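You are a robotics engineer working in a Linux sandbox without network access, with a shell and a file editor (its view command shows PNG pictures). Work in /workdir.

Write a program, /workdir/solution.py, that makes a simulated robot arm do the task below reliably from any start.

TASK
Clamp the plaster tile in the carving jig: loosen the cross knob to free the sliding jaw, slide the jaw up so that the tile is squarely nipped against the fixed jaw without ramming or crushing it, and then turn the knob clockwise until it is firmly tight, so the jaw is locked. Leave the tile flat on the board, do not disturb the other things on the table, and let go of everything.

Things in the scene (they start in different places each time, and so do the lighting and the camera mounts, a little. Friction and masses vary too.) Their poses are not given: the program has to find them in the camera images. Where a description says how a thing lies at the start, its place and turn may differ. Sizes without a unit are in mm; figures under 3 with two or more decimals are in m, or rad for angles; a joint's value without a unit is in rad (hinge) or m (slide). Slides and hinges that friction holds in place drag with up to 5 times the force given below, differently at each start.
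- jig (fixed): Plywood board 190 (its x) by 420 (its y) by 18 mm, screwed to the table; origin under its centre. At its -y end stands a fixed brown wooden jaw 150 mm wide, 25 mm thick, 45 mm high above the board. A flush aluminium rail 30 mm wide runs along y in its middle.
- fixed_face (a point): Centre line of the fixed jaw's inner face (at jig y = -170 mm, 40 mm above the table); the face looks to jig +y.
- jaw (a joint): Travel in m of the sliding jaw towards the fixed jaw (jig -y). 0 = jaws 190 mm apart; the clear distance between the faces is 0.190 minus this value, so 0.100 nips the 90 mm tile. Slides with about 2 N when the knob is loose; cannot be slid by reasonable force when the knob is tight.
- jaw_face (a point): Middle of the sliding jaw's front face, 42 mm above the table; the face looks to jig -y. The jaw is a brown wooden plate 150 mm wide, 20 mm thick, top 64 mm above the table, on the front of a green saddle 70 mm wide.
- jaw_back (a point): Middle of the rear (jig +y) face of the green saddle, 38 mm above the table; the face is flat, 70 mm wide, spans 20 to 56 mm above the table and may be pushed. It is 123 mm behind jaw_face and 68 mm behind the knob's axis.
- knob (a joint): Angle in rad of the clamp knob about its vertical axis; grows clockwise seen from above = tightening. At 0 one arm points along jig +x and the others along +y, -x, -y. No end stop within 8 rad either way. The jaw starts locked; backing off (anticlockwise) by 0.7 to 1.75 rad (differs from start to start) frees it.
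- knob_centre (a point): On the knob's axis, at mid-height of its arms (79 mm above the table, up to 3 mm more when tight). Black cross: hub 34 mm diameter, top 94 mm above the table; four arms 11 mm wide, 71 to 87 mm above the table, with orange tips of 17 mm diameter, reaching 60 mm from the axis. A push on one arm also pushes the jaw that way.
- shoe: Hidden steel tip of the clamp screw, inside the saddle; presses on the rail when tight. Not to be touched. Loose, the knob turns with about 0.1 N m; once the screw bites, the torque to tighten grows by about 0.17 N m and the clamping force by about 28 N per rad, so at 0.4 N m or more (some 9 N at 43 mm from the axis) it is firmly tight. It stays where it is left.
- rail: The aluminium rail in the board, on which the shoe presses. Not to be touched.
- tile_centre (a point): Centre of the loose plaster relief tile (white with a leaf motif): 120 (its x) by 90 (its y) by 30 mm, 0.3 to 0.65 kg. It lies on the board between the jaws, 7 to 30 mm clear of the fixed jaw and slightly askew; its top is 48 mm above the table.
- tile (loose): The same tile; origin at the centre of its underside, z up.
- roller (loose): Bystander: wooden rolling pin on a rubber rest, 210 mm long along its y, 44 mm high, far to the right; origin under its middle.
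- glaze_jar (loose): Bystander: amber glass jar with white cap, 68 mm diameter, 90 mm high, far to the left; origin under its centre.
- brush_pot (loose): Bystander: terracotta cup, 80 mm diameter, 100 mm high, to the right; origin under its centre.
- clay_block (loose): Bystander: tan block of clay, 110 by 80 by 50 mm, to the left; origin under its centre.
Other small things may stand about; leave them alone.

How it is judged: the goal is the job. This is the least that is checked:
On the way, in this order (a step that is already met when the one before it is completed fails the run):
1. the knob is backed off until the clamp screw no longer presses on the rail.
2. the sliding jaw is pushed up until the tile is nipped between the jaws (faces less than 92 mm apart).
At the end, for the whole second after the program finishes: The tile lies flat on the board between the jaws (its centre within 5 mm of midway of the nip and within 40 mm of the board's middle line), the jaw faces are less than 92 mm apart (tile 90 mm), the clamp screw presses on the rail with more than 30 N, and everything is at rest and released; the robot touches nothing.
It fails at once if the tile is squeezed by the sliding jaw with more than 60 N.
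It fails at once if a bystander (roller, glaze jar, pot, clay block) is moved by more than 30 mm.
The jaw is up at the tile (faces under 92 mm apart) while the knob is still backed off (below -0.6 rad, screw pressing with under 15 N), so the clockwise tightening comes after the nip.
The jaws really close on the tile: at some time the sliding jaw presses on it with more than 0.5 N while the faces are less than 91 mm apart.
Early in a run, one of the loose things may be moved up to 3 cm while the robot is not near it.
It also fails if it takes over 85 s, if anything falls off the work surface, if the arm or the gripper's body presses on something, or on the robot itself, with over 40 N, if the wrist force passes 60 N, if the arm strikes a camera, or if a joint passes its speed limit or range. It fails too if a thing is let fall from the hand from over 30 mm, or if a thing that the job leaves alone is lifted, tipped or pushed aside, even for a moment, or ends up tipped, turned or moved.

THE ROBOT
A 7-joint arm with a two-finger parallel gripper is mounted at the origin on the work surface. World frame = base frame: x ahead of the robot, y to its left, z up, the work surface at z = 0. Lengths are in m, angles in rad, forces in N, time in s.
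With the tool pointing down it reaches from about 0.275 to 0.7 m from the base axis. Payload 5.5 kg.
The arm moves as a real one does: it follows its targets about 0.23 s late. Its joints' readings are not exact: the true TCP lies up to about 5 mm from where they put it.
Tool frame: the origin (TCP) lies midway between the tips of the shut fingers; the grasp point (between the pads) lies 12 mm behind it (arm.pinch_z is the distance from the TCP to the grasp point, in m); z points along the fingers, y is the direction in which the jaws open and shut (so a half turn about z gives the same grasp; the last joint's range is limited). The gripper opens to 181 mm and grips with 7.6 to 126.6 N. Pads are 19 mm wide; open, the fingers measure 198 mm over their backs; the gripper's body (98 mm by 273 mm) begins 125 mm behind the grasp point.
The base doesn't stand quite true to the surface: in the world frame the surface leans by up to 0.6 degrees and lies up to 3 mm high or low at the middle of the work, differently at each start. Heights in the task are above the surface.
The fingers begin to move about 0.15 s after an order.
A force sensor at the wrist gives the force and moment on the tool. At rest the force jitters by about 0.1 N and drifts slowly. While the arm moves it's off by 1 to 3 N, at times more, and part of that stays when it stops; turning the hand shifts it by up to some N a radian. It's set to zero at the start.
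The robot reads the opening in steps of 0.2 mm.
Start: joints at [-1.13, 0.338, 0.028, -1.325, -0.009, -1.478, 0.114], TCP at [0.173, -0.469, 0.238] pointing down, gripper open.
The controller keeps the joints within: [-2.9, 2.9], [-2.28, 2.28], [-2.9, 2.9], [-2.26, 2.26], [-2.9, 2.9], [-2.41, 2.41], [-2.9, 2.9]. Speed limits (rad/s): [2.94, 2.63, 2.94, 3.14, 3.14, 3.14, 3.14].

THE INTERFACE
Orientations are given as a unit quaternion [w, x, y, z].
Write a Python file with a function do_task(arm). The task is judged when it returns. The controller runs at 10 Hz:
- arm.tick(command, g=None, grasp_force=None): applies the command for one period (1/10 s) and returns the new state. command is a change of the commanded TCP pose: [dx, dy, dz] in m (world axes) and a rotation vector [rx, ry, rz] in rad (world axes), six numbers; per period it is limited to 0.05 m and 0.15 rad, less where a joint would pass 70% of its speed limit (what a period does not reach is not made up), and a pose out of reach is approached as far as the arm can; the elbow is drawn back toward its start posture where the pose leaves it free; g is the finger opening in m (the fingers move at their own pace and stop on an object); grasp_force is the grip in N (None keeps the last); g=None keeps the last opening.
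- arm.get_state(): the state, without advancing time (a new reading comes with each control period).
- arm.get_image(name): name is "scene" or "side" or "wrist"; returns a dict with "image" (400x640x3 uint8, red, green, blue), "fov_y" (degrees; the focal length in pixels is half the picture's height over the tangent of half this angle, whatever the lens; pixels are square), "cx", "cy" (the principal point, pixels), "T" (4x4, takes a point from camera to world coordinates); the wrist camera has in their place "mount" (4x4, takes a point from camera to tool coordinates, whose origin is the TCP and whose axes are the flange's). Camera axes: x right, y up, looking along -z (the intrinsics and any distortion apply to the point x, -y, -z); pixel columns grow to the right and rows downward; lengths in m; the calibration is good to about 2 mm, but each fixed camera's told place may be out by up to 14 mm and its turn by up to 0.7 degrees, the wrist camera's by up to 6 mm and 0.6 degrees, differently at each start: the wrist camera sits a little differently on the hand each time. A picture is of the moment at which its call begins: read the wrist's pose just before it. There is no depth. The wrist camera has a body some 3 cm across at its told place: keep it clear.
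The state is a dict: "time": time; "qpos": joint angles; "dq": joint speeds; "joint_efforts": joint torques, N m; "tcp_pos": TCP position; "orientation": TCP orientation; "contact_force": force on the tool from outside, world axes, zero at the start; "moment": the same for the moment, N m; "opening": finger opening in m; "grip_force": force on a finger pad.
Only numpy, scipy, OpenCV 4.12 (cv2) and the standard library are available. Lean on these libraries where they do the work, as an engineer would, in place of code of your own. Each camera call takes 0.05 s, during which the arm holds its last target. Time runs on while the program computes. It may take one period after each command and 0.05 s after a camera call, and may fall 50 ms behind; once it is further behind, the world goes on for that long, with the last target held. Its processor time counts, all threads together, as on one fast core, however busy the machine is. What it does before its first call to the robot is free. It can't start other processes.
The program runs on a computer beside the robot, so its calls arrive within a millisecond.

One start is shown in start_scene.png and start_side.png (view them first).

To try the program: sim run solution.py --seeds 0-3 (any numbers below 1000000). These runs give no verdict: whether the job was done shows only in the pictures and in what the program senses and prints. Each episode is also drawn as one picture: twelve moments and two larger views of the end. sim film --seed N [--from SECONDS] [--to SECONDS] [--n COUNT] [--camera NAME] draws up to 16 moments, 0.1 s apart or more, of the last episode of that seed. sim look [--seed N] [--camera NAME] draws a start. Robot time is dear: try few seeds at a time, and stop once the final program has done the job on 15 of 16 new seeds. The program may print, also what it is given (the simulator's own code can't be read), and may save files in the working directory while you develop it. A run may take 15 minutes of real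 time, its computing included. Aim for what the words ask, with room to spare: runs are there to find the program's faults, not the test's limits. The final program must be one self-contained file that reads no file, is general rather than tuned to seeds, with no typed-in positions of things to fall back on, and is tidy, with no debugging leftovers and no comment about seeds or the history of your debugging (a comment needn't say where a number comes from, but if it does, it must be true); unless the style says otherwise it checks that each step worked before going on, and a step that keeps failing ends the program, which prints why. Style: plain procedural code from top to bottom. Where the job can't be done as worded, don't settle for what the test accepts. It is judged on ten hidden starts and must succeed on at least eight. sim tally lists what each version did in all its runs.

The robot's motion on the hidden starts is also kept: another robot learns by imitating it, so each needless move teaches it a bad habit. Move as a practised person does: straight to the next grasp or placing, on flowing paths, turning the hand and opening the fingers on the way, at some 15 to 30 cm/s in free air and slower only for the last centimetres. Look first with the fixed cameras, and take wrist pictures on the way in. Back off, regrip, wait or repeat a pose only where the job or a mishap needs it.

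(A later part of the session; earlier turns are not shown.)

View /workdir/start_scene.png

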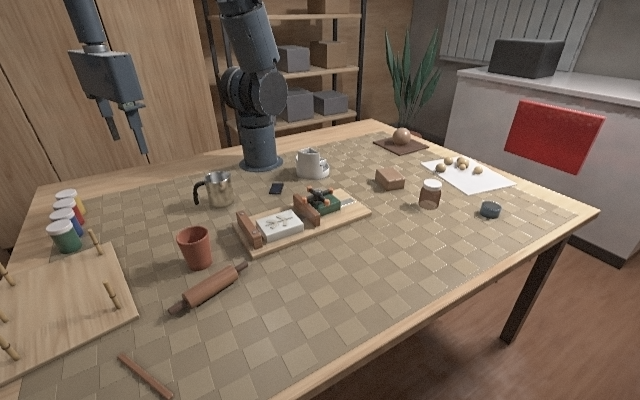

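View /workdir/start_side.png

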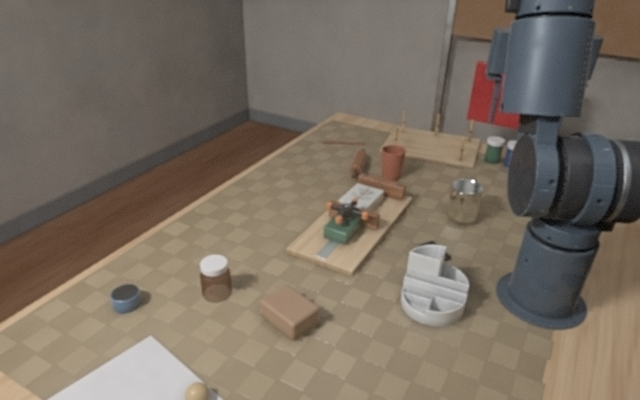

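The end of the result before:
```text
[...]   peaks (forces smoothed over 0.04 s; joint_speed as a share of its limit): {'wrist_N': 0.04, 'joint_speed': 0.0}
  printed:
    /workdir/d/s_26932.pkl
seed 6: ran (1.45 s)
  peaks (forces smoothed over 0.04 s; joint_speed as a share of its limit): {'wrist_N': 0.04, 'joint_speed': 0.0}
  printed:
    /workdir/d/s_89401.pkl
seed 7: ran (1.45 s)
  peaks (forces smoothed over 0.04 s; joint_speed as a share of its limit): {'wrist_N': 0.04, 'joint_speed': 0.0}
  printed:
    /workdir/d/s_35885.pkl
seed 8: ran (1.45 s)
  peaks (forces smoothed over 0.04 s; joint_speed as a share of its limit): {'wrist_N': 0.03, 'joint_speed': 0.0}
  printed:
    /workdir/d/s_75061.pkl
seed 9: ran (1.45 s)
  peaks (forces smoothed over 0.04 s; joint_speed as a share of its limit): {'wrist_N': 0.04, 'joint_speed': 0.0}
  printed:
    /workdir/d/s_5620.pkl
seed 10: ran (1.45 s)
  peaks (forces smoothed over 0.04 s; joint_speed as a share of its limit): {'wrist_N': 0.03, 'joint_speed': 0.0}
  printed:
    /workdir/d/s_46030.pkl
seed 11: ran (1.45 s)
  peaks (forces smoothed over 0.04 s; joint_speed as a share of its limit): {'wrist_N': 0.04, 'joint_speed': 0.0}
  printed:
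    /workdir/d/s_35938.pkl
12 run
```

```bash
cd /workdir; i=0; for n in 8794 39330 29479 90978 38761 26932 89401 35885 75061 5620 46030 35938; do mv d/s_$n.pkl d/start$i.pkl; i=$((i+1)); done
python3 -c "
import cv2,numpy as np,pickle
np.set_printoptions(precision=3,suppress=True)
D=[pickle.load(open(f'd/start{i}.pkl','rb')) for i in range(12)]
for n,(x,y) in (('scene',(200,140)),('side',(230,130))):
  I=[cv2.resize(d[n]['image'][y:y+160,x:x+240,::-1],None,fx=2,fy=2,interpolation=cv2.INTER_CUBIC) for d in D]
  cv2.imwrite(n+'.png',np.vstack([np.hstack(I[i:i+3]) for i in range(0,12,3)]))
for d in D: print(d['scene']['fov_y'],d['scene']['T'][:3,3],d['side']['fov_y'],d['side']['T'][:3,3],d['wrist']['fov_y'],d['wrist']['mount'][:3,3],list(d['scene'].keys()))
"
```

View /workdir/scene.png

View /workdir/side.png

```text
65.94921387985885 [ 1.224 -0.427  0.625] 44.652320733608725 [0.044 1.007 0.748] 62.64688682239933 [ 0.082 -0.005 -0.243] ['image', 'fov_y', 'cx', 'cy', 'T']
65.94921387985885 [ 1.235 -0.443  0.573] 44.652320733608725 [0.05  1.025 0.759] 62.64688682239933 [ 0.082 -0.005 -0.243] ['image', 'fov_y', 'cx', 'cy', 'T']
65.94921387985885 [ 1.24  -0.415  0.6  ] 44.652320733608725 [0.041 1.028 0.784] 62.64688682239933 [ 0.082 -0.005 -0.243] ['image', 'fov_y', 'cx', 'cy', 'T']
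65.94921387985885 [ 1.237 -0.427  0.608] 44.652320733608725 [0.016 1.041 0.74 ] 62.64688682239933 [ 0.082 -0.005 -0.243] ['image', 'fov_y', 'cx', 'cy', 'T']
65.94921387985885 [ 1.243 -0.401  0.611] 44.652320733608725 [0.064 0.996 0.774] 62.64688682239933 [ 0.082 -0.005 -0.243] ['image', 'fov_y', 'cx', 'cy', 'T']
65.94921387985885 [ 1.234 -0.436  0.603] 44.652320733608725 [0.023 1.014 0.773] 62.64688682239933 [ 0.082 -0.005 -0.243] ['image', 'fov_y', 'cx', 'cy', 'T']
65.94921387985885 [ 1.232 -0.424  0.613] 44.652320733608725 [0.047 1.018 0.767] 62.64688682239933 [ 0.082 -0.005 -0.243] ['image', 'fov_y', 'cx', 'cy', 'T']
65.94921387985885 [ 1.213 -0.439  0.582] 44.652320733608725 [0.02  1.005 0.772] 62.64688682239933 [ 0.082 -0.005 -0.243] ['image', 'fov_y', 'cx', 'cy', 'T']
65.94921387985885 [ 1.264 -0.419  0.578] 44.652320733608725 [0.059 1.009 0.785] 62.64688682239933 [ 0.082 -0.005 -0.243] ['image', 'fov_y', 'cx', 'cy', 'T']
65.94921387985885 [ 1.231 -0.41   0.59 ] 44.652320733608725 [0.061 1.033 0.759] 62.64688682239933 [ 0.082 -0.005 -0.243] ['image', 'fov_y', 'cx', 'cy', 'T']
65.94921387985885 [ 1.231 -0.414  0.602] 44.652320733608725 [0.066 1.034 0.793] 62.64688682239933 [ 0.082 -0.005 -0.243] ['image', 'fov_y', 'cx', 'cy', 'T']
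65.94921387985885 [ 1.215 -0.403  0.605] 44.652320733608725 [0.051 1.011 0.783] 62.64688682239933 [ 0.082 -0.005 -0.243] ['image', 'fov_y', 'cx', 'cy', 'T']
```

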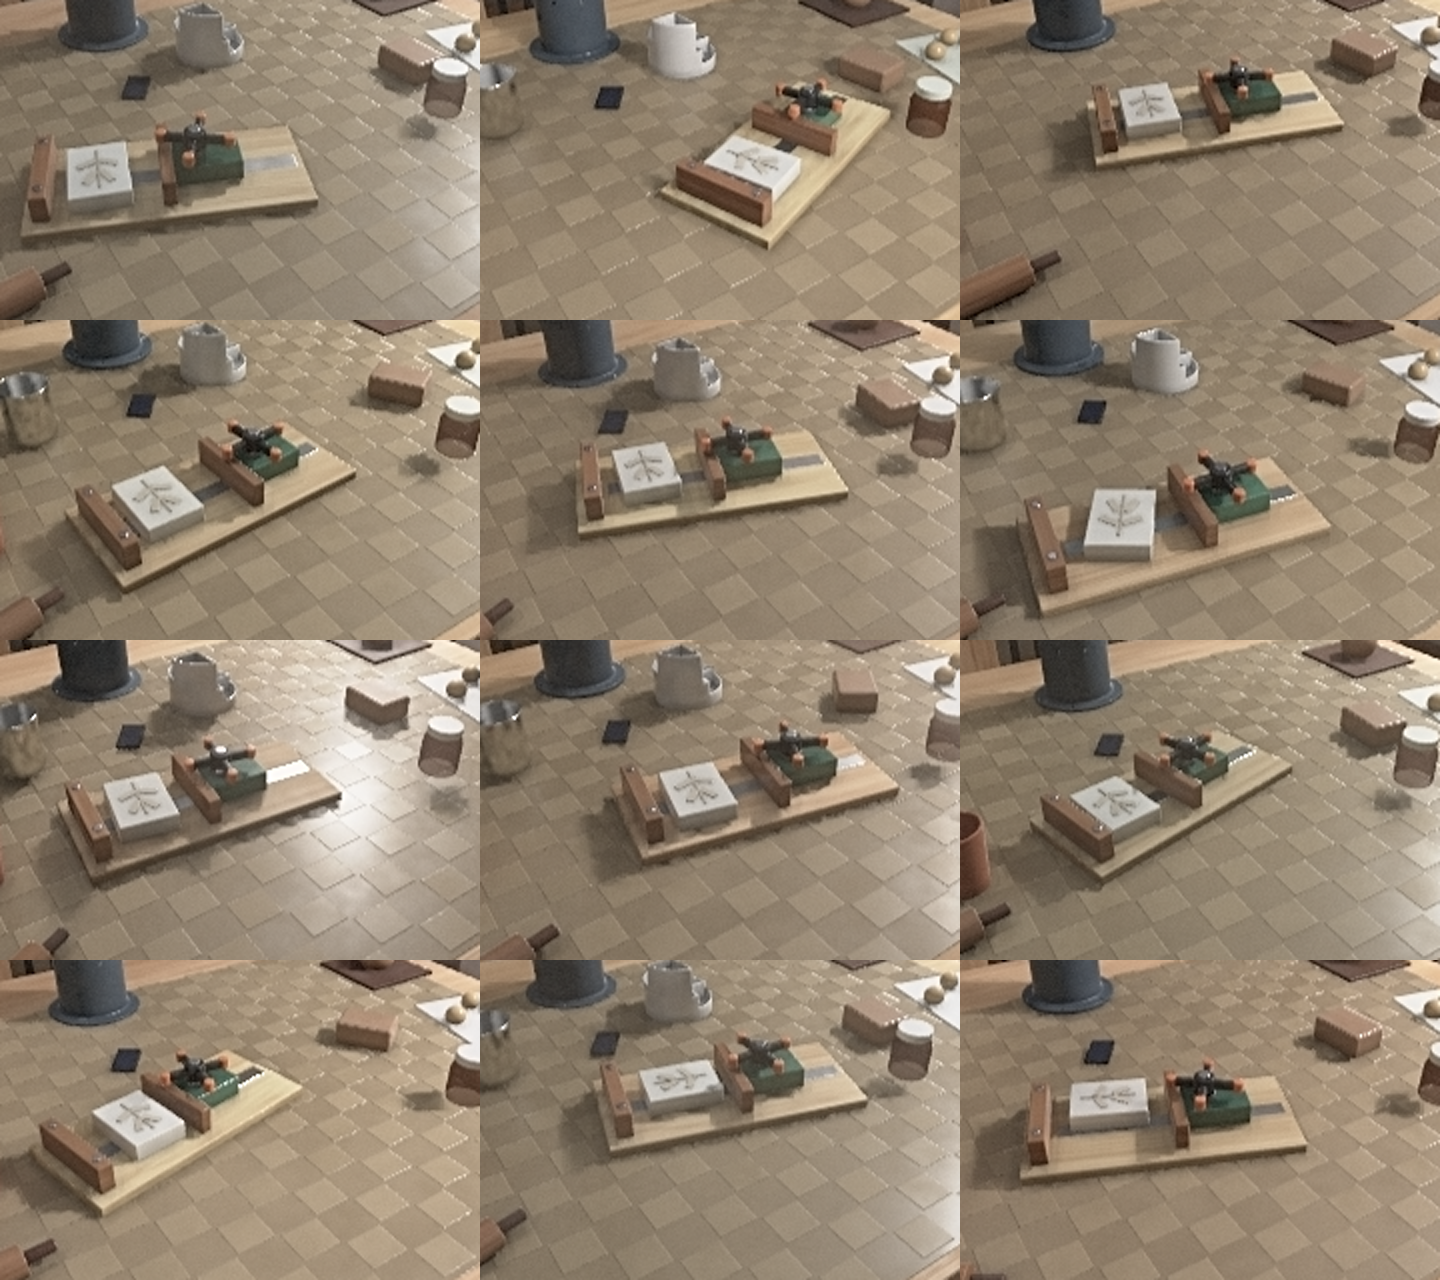

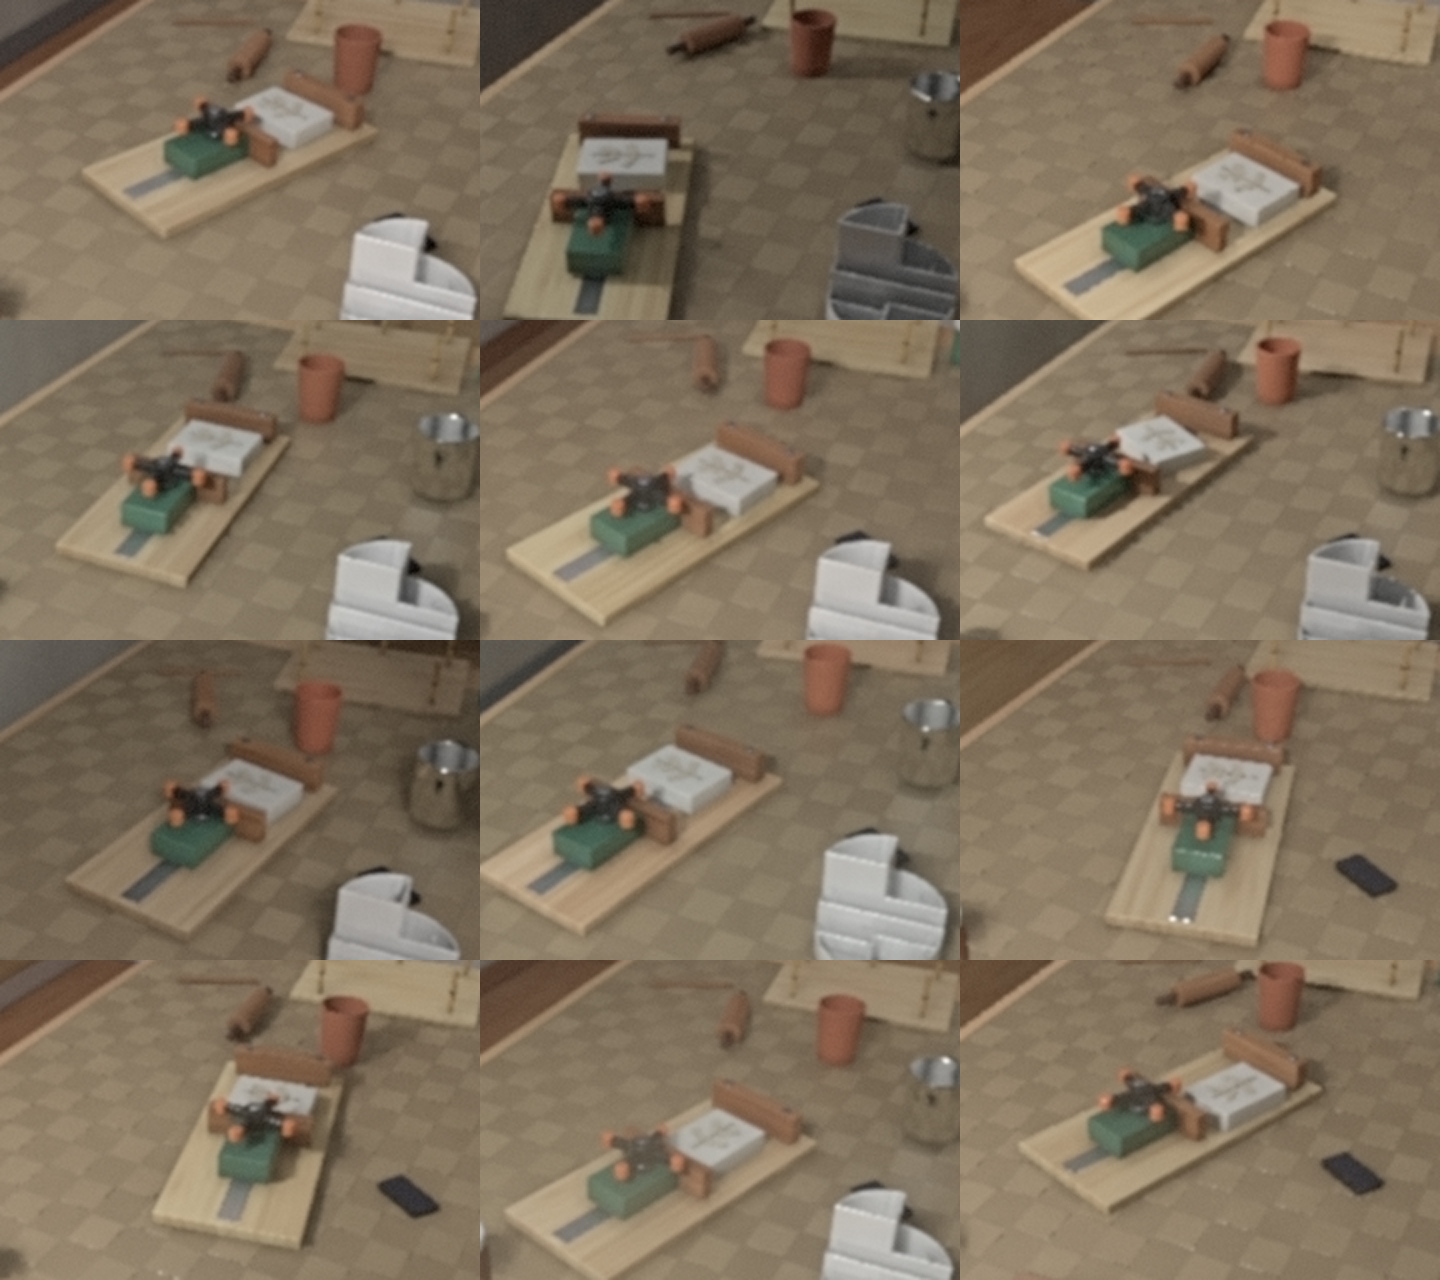

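```bash
cd /workdir; for s in $(seq 12 47); do sim look --seed $s; done >/dev/null; python3 -c "
import cv2,numpy as np
I=[cv2.resize(cv2.imread(f'pics/look_{i}.png')[150:290,200:430],None,fx=1.4,fy=1.4,interpolation=cv2.INTER_CUBIC) for i in range(6,42)]
cv2.imwrite('m.png',np.vstack([np.hstack(I[i:i+6]) for i in range(0,36,6)]))
import pickle
I=[cv2.resize(pickle.load(open(f'd/start{i}.pkl','rb'))['scene']['image'][20:170,40:190,::-1],None,fx=4,fy=4,interpolation=cv2.INTER_CUBIC) for i in (0,3)]
W=[cv2.resize(pickle.load(open(f'd/start{i}.pkl','rb'))['wrist']['image'][200:320,:,::-1],(1200,225),interpolation=cv2.INTER_CUBIC) for i in (0,3,6)]
cv2.imwrite('m2.png',np.vstack([np.hstack(I)]+W))
"
```

View /workdir/m.png

View /workdir/m2.png

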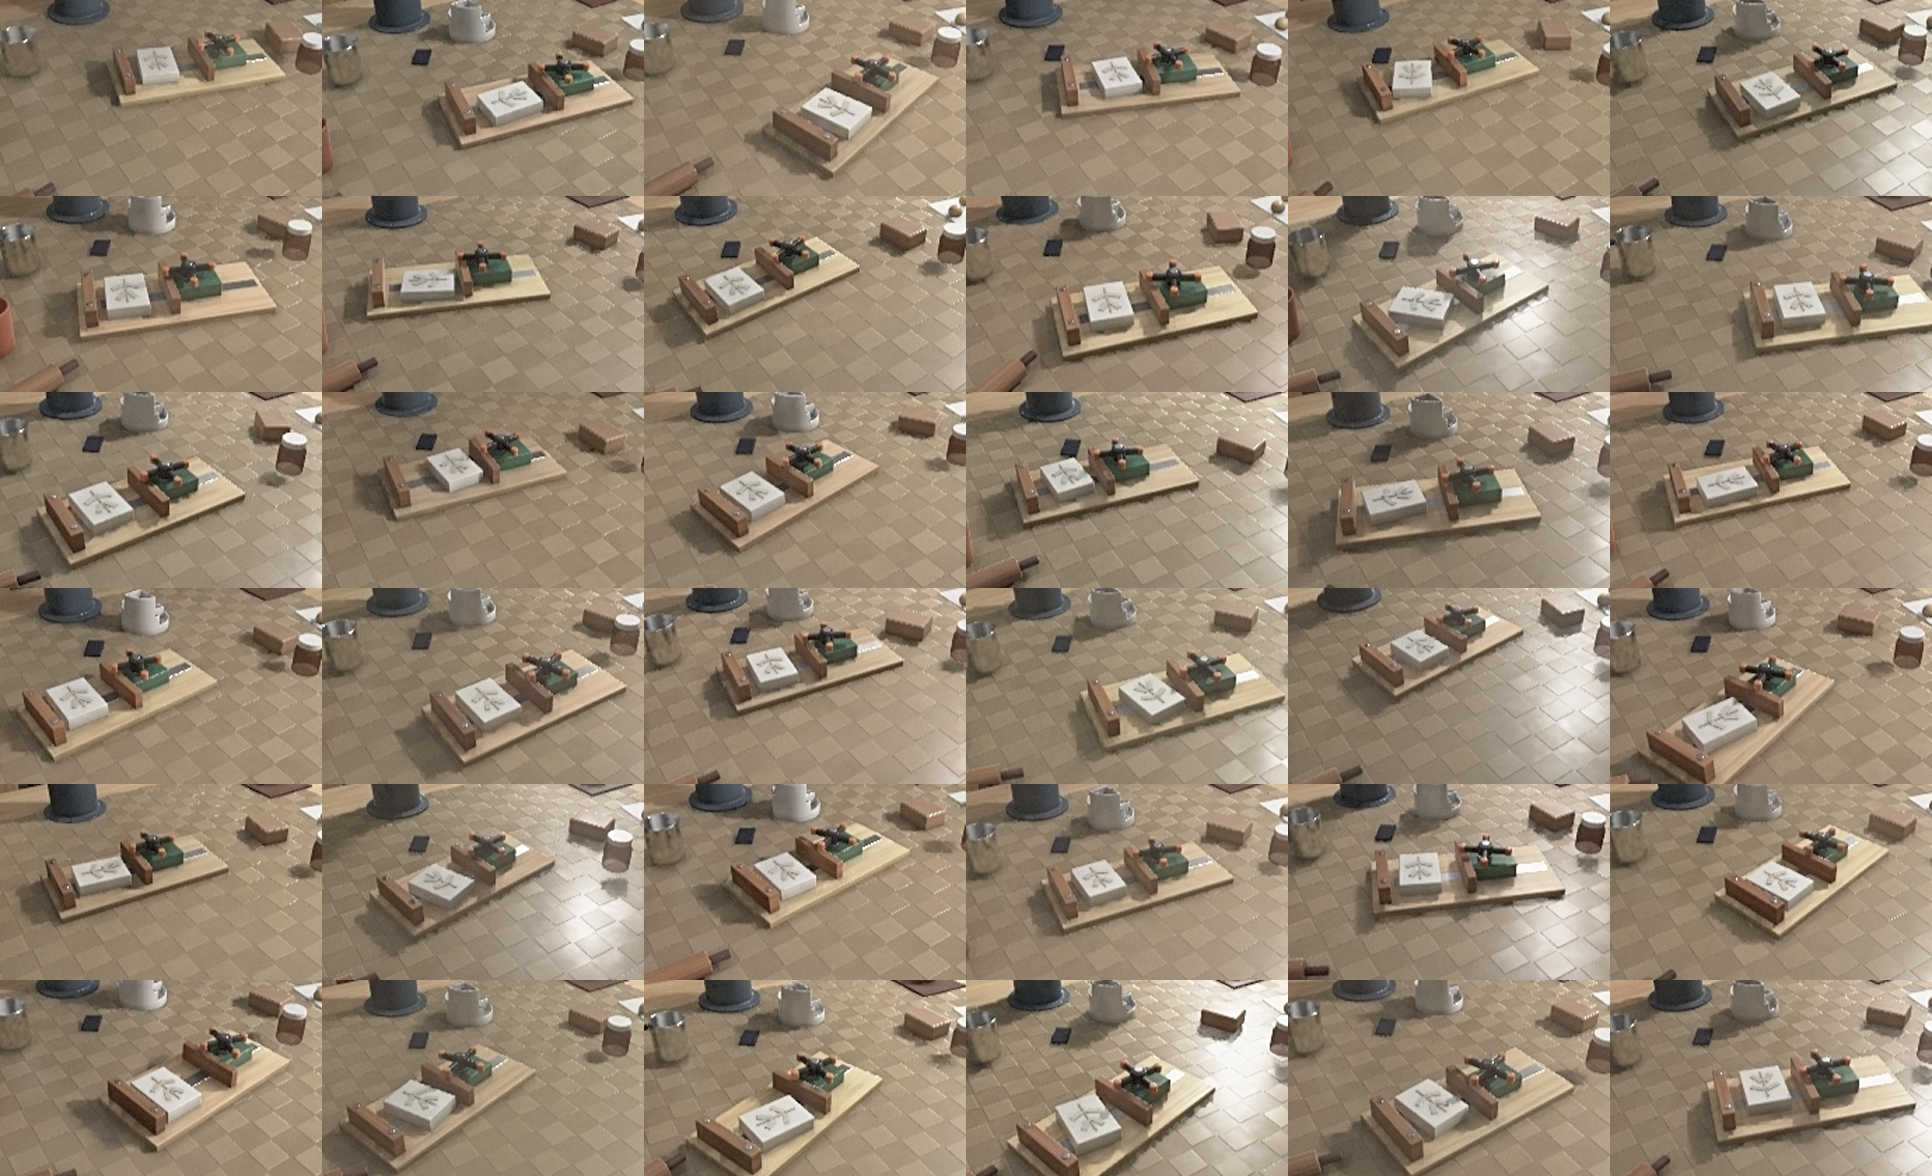

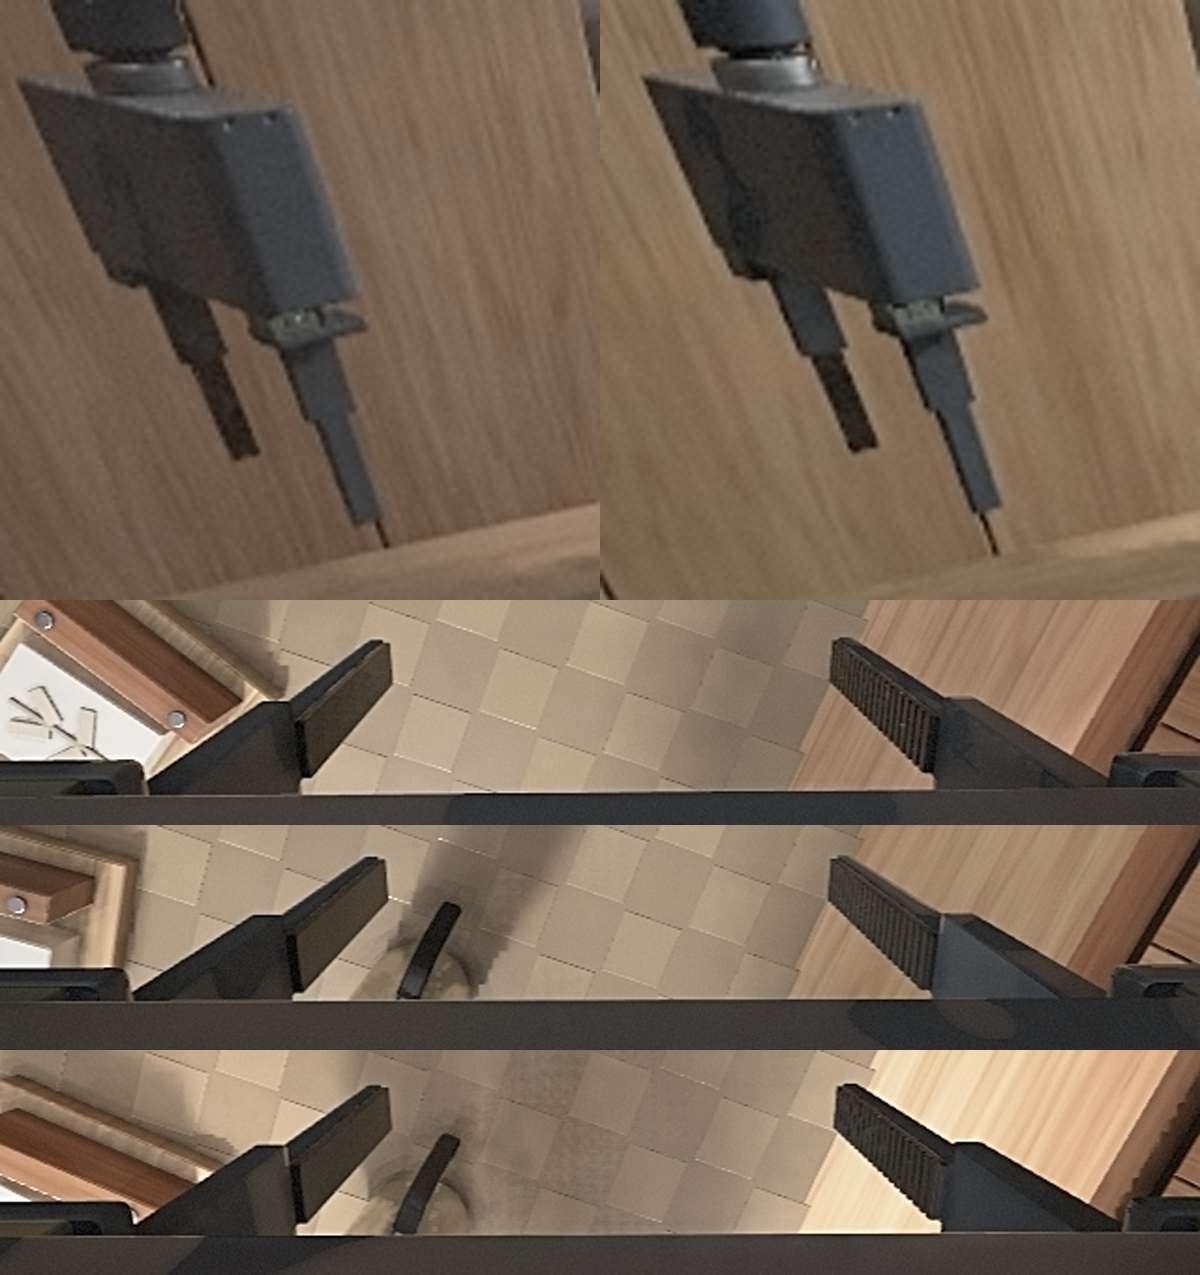

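```bash
cd /workdir; cat > lib0.py <<'E'
import numpy as np, cv2, pickle
from scipy.spatial.transform import Rotation as R
def project(v,P):
    T=v['T']; q=(np.asarray(P)-T[:3,3])@T[:3,:3]
    f=200/np.tan(np.radians(v['fov_y'])/2)
    return np.stack([v['cx']+f*q[...,0]/-q[...,2], v['cy']+f*q[...,1]/q[...,2]],-1)
def rect(v,z,x0=0.2,x1=0.8,y0=-0.35,y1=0.45,s=0.002):
    X,Y=np.meshgrid(np.arange(x0,x1,s),np.arange(y0,y1,s),indexing='ij')
    uv=project(v,np.stack([X,Y,X*0+z],-1)).astype(np.float32)
    return cv2.remap(v['image'],uv[...,0],uv[...,1],cv2.INTER_LINEAR)
E
python3 -c "
from lib0 import *
D=[pickle.load(open(f'd/start{i}.pkl','rb')) for i in range(12)]
rows=[]
for i in (0,1,6,8,10):
  r=[]
  for n in ('scene','side'):
    a=rect(D[i][n],.056); f=a.astype(float)+8
    g=np.log(f[...,1]/f[...,0]); b=np.log(f[...,0]/f[...,1])
    r+=[a[...,::-1],cv2.merge([np.clip(np.log(f[...,2]/f[...,0])*800+200,0,255),np.clip(g*600,0,255),np.clip((b-.15)*600,0,255)]).astype(np.uint8)]
  rows.append(np.hstack(r))
cv2.imwrite('m.png',np.vstack(rows))
"
```

View /workdir/m.png

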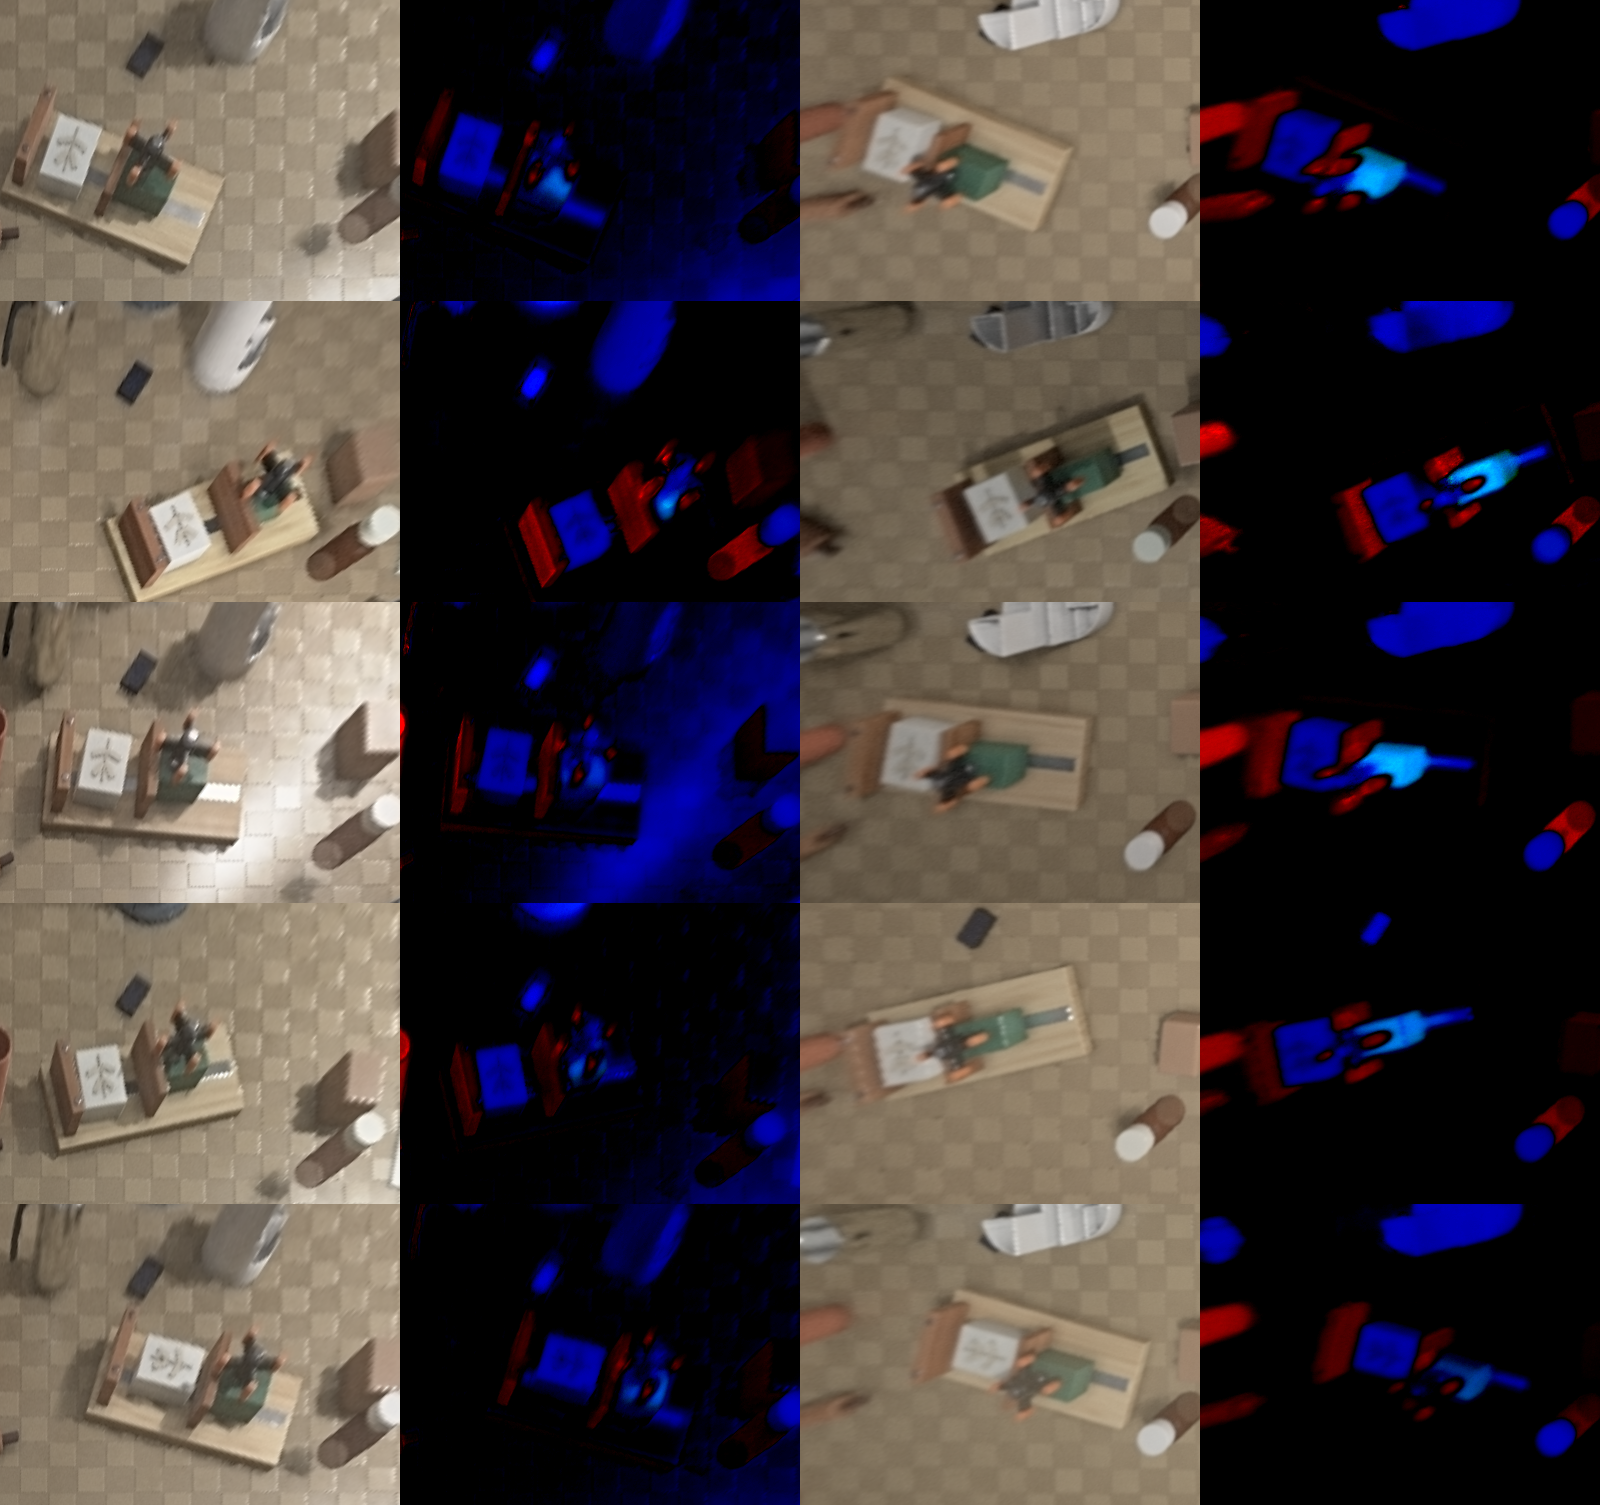

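```bash
cd /workdir; cat > probe1.py <<'E'
import numpy as np, cv2, pickle
from scipy.spatial.transform import Rotation as R
def project(v,P):
    T=v['T']; q=(np.asarray(P)-T[:3,3])@T[:3,:3]
    f=200/np.tan(np.radians(v['fov_y'])/2)
    return np.stack([v['cx']+f*q[...,0]/-q[...,2], v['cy']+f*q[...,1]/q[...,2]],-1)
def do_task(arm):
    D={n:arm.get_image(n) for n in ("scene","side","wrist")}
    s=arm.get_state(); D['state']=s
    X,Y=np.meshgrid(np.arange(.2,.8,.004),np.arange(-.35,.45,.004),indexing='ij')
    uv=project(D['side'],np.stack([X,Y,X*0+.05],-1)).astype(np.float32)
    a=cv2.remap(D['side']['image'],uv[...,0],uv[...,1],1).astype(np.float32)+8
    g=cv2.GaussianBlur(np.log(a[...,1]/np.maximum(a[...,0],a[...,2])),(0,0),4)
    i=np.argmax(g); goal=np.array([X.flat[i]-.02,Y.flat[i]-.10,.17])
    p0=np.array(s['tcp_pos']); D['w']=[]; D['log']=[]
    N=27; prev=0
    for k in range(1,N+8):
        u=min(k/N,1); u=u*u*(3-2*u)
        s=arm.tick(np.r_[(goal-p0)*(u-prev),0,0,1.218*(u-prev)],g=.181 if k<8 else .07); prev=u
        D['log'].append((p0+(goal-p0)*u,s))
        if k in (18,22,26,N+7):
            s=arm.get_state(); v=arm.get_image('wrist'); v['state']=s; D['w'].append(v)
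    name='/workdir/d/w_%d.pkl'%(int(D['scene']['image'].astype(np.int64).sum())%100000)
    pickle.dump(D,open(name,'wb')); print(name,goal)
E
sim run probe1.py --seeds 0-1 > o.txt;  sim run probe1.py --seeds 6,10,13,23,33,45 >> o.txt; cat o.txt
```

```text
seed 0: ran (5.05 s)
  peaks (forces smoothed over 0.04 s; joint_speed as a share of its limit): {'wrist_N': 1.15, 'joint_speed': 0.16}
  printed:
    /workdir/d/w_8794.pkl [ 0.528 -0.098  0.17 ]
seed 1: ran (5.05 s)
  peaks (forces smoothed over 0.04 s; joint_speed as a share of its limit): {'wrist_N': 1.36, 'joint_speed': 0.23}
  printed:
    /workdir/d/w_39330.pkl [0.52  0.138 0.17 ]
seed 0 drawn, picture: /workdir/pics/film_14_0.png
seed 1 drawn, picture: /workdir/pics/film_14_1.png
2 run
seed 6: ran (5.05 s)
  peaks (forces smoothed over 0.04 s; joint_speed as a share of its limit): {'wrist_N': 1.16, 'joint_speed': 0.17}
  printed:
    /workdir/d/w_89401.pkl [ 0.508 -0.05   0.17 ]
seed 10: ran (5.05 s)
  peaks (forces smoothed over 0.04 s; joint_speed as a share of its limit): {'wrist_N': 1.31, 'joint_speed': 0.22}
  printed:
    /workdir/d/w_46030.pkl [0.536 0.094 0.17 ]
seed 13: ran (5.05 s)
  peaks (forces smoothed over 0.04 s; joint_speed as a share of its limit): {'wrist_N': 1.37, 'joint_speed': 0.22}
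  printed:
    /workdir/d/w_75717.pkl [0.596 0.11  0.17 ]
seed 23: ran (5.05 s)
  peaks (forces smoothed over 0.04 s; joint_speed as a share of its limit): {'wrist_N': 1.62, 'joint_speed': 0.22}
  printed:
    /workdir/d/w_72843.pkl [0.62  0.106 0.17 ]
seed 33: ran (5.05 s)
  peaks (forces smoothed over 0.04 s; joint_speed as a share of its limit): {'wrist_N': 1.35, 'joint_speed': 0.22}
  printed:
    /workdir/d/w_2773.pkl [0.6   0.098 0.17 ]
seed 45: ran (5.05 s)
  peaks (forces smoothed over 0.04 s; joint_speed as a share of its limit): {'wrist_N': 1.15, 'joint_speed': 0.17}
  printed:
    /workdir/d/w_69535.pkl [ 0.596 -0.05   0.17 ]
seed 6 drawn, picture: /workdir/pics/film_20_6.png
seed 10 drawn, picture: /workdir/pics/film_20_10.png
seed 13 drawn, picture: /workdir/pics/film_20_13.png
seed 23 drawn, picture: /workdir/pics/film_20_23.png
seed 33 drawn, picture: /workdir/pics/film_20_33.png
seed 45 drawn, picture: /workdir/pics/film_20_45.png
6 run
```

```bash
cd /workdir; python3 -c "
from lib0 import *
np.set_printoptions(precision=4,suppress=True)
N=[8794,39330,89401,46030,75717,72843,2773,69535]
D=[pickle.load(open(f'd/w_{i}.pkl','rb')) for i in N]
I=[d['w'][3]['image'][:310,:,::-1] for d in D]+[D[1]['w'][k]['image'][:310,:,::-1] for k in (0,1,2,3)]
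cv2.imwrite('m.png',np.vstack([np.hstack(I[i:i+3]) for i in range(0,12,3)]))
for c,s in D[1]['log']: print(round(s['time'],2),c,s['tcp_pos'],s['contact_force'],s['moment'],s['opening'])
print(s)
"
```

View /workdir/m.png

```text
0.25 [ 0.1746 -0.4663  0.2378] [ 0.1732 -0.4688  0.2381] [-0.0172  0.0073 -0.2017] [-0.0028 -0.0056 -0.0021] 0.180873
0.35 [ 0.1786 -0.4593  0.237 ] [ 0.1732 -0.4687  0.2381] [-0.6519 -0.2272  0.1862] [-0.0277  0.0545 -0.0092] 0.180873
0.45 [ 0.1851 -0.4479  0.2357] [ 0.1746 -0.4659  0.2373] [-0.8996 -0.711   0.1525] [-0.082   0.0384 -0.0022] 0.180873
0.55 [ 0.1938 -0.4327  0.234 ] [ 0.1783 -0.4586  0.236 ] [0.1784 0.9114 0.6917] [-0.0724  0.035  -0.0029] 0.180873
0.65 [ 0.2044 -0.414   0.2319] [ 0.1843 -0.4477  0.2355] [-0.0022 -0.2568 -1.3795] [-0.05    0.0304  0.0017] 0.180873
0.75 [ 0.2169 -0.3922  0.2295] [ 0.1922 -0.4336  0.2347] [ 0.3734  0.4362 -2.1905] [-0.0546  0.0541 -0.0061] 0.180873
0.85 [ 0.231  -0.3675  0.2267] [ 0.2026 -0.416   0.2329] [-0.8791 -0.7842 -0.7627] [-0.052   0.0312 -0.001 ] 0.180873
0.95 [ 0.2465 -0.3405  0.2237] [ 0.2151 -0.3951  0.2306] [ 0.7124  0.1846 -0.0894] [-0.0474  0.0239  0.0112] 0.180873
1.05 [ 0.2631 -0.3114  0.2204] [ 0.2293 -0.3713  0.228 ] [-1.2345  0.0938  1.911 ] [-0.034   0.018   0.0157] 0.176204
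1.15 [ 0.2807 -0.2807  0.217 ] [ 0.2448 -0.3451  0.2252] [-1.3899 -0.5762 -2.2159] [-0.0255  0.0172  0.0178] 0.157122
1.25 [ 0.299  -0.2487  0.2134] [ 0.2615 -0.3169  0.2222] [1.0177 1.3307 0.0665] [-0.0273  0.0071  0.0328] 0.135807
1.35 [ 0.3178 -0.2157  0.2097] [ 0.279  -0.2871  0.2189] [1.0634 1.4497 1.0816] [-0.0121  0.0135  0.036 ] 0.114086
1.45 [ 0.337  -0.1822  0.2059] [ 0.2972 -0.256   0.2155] [ 3.99    3.3819 -0.9072] [-0.0011  0.0113  0.0481] 0.092162
1.55 [ 0.3562 -0.1485  0.2021] [ 0.3159 -0.224   0.212 ] [1.248  3.3179 0.3415] [-0.0022  0.0007  0.0447] 0.073892
1.65 [ 0.3754 -0.115   0.1984] [ 0.3351 -0.1911  0.2084] [ 0.3511  5.478  -0.7676] [0.0062 0.0071 0.0466] 0.070441
1.75 [ 0.3942 -0.0821  0.1947] [ 0.3544 -0.1573  0.2048] [ 1.2762  3.7649 -1.536 ] [-0.0017 -0.0148  0.0553] 0.070035
1.85 [ 0.4125 -0.05    0.1911] [ 0.3738 -0.1241  0.2029] [3.8769 4.2708 5.3358] [ 0.0184 -0.0863  0.064 ] 0.070035
1.95 [ 0.4301 -0.0193  0.1876] [ 0.3892 -0.0914  0.1982] [ 4.0597  5.4943 -1.3995] [0.0522 0.037  0.0698] 0.070035
2.1 [0.4467 0.0098 0.1844] [ 0.4117 -0.0465  0.1913] [ 2.7465  5.761  -0.712 ] [ 0.1406 -0.0774  0.0807] 0.070035
2.2 [0.4622 0.0368 0.1814] [ 0.4251 -0.0228  0.1888] [ 3.4824  5.9854 -2.0951] [-0.0022  0.0107  0.087 ] 0.070035
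2.3 [0.4762 0.0614 0.1786] [0.4401 0.0019 0.1865] [4.1185 5.3654 0.5318] [0.0101 0.0071 0.0938] 0.070035
2.4 [0.4887 0.0833 0.1761] [0.4562 0.028  0.1838] [3.0306 3.8895 2.2413] [ 0.0502 -0.0078  0.0961] 0.070035
2.55 [0.4994 0.102  0.174 ] [0.4762 0.0631 0.1793] [ 2.5445  7.1886 -1.4003] [ 0.1398 -0.0563  0.1022] 0.070035
2.65 [0.5081 0.1172 0.1723] [0.4853 0.0801 0.1773] [2.7227 6.2606 1.0606] [ 0.0268 -0.0044  0.108 ] 0.070035
2.75 [0.5146 0.1285 0.1711] [0.4949 0.0963 0.176 ] [2.055  5.6409 2.1051] [ 0.056  -0.0334  0.1068] 0.070035
2.85 [0.5186 0.1356 0.1703] [0.5031 0.1112 0.1744] [ 2.8809  6.4414 -0.0935] [ 0.0918 -0.0209  0.1079] 0.070035
3.0 [0.52  0.138 0.17 ] [0.513  0.1281 0.1721] [ 1.6616  6.3198 -0.2625] [ 0.0756 -0.0658  0.1083] 0.070035
3.1 [0.52  0.138 0.17 ] [0.5161 0.1358 0.1708] [ 2.2146  6.9719 -0.5448] [ 0.128  -0.0335  0.1129] 0.070035
3.2 [0.52  0.138 0.17 ] [0.518  0.1383 0.1705] [ 2.7296  7.046  -0.6616] [ 0.0899 -0.019   0.1161] 0.070035
3.3 [0.52  0.138 0.17 ] [0.5197 0.1366 0.1709] [ 2.0331  6.4931 -0.2121] [ 0.0233 -0.0198  0.1108] 0.070035
3.4 [0.52  0.138 0.17 ] [0.521  0.135  0.1712] [2.642  5.5046 0.404 ] [-0.055  -0.0646  0.1136] 0.070035
3.5 [0.52  0.138 0.17 ] [0.5207 0.136  0.171 ] [ 1.8237  6.6527 -0.129 ] [ 0.0527 -0.0009  0.1172] 0.070035
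3.6 [0.52  0.138 0.17 ] [0.5205 0.1368 0.1708] [ 2.2014  6.5631 -0.4864] [ 0.0398 -0.0051  0.1116] 0.070035
3.7 [0.52  0.138 0.17 ] [0.5203 0.1371 0.1706] [ 2.1439  6.3593 -0.3718] [ 0.0364 -0.0045  0.1176] 0.070035
{'time': 3.7, 'qpos': array([ 0.1053,  0.3796,  0.3647, -1.4546, -0.1378, -1.3323,  0.4778]), 'dq': array([ 0.0919,  0.0244, -0.1304,  0.0402,  0.0446, -0.0002, -0.0402]), 'joint_efforts': array([ 14.3039, -27.1033, -19.3288,  46.0832,   4.452 ,  -4.3868,
        -0.891 ]), 'tcp_pos': array([0.5203, 0.1371, 0.1706]), 'orientation': array([0.0006, 1.    , 0.0005, 0.0004]), 'contact_force': array([ 2.1439,  6.3593, -0.3718]), 'moment': array([ 0.0364, -0.0045,  0.1176]), 'grip_force': 0.0, 'opening': 0.070035}
```

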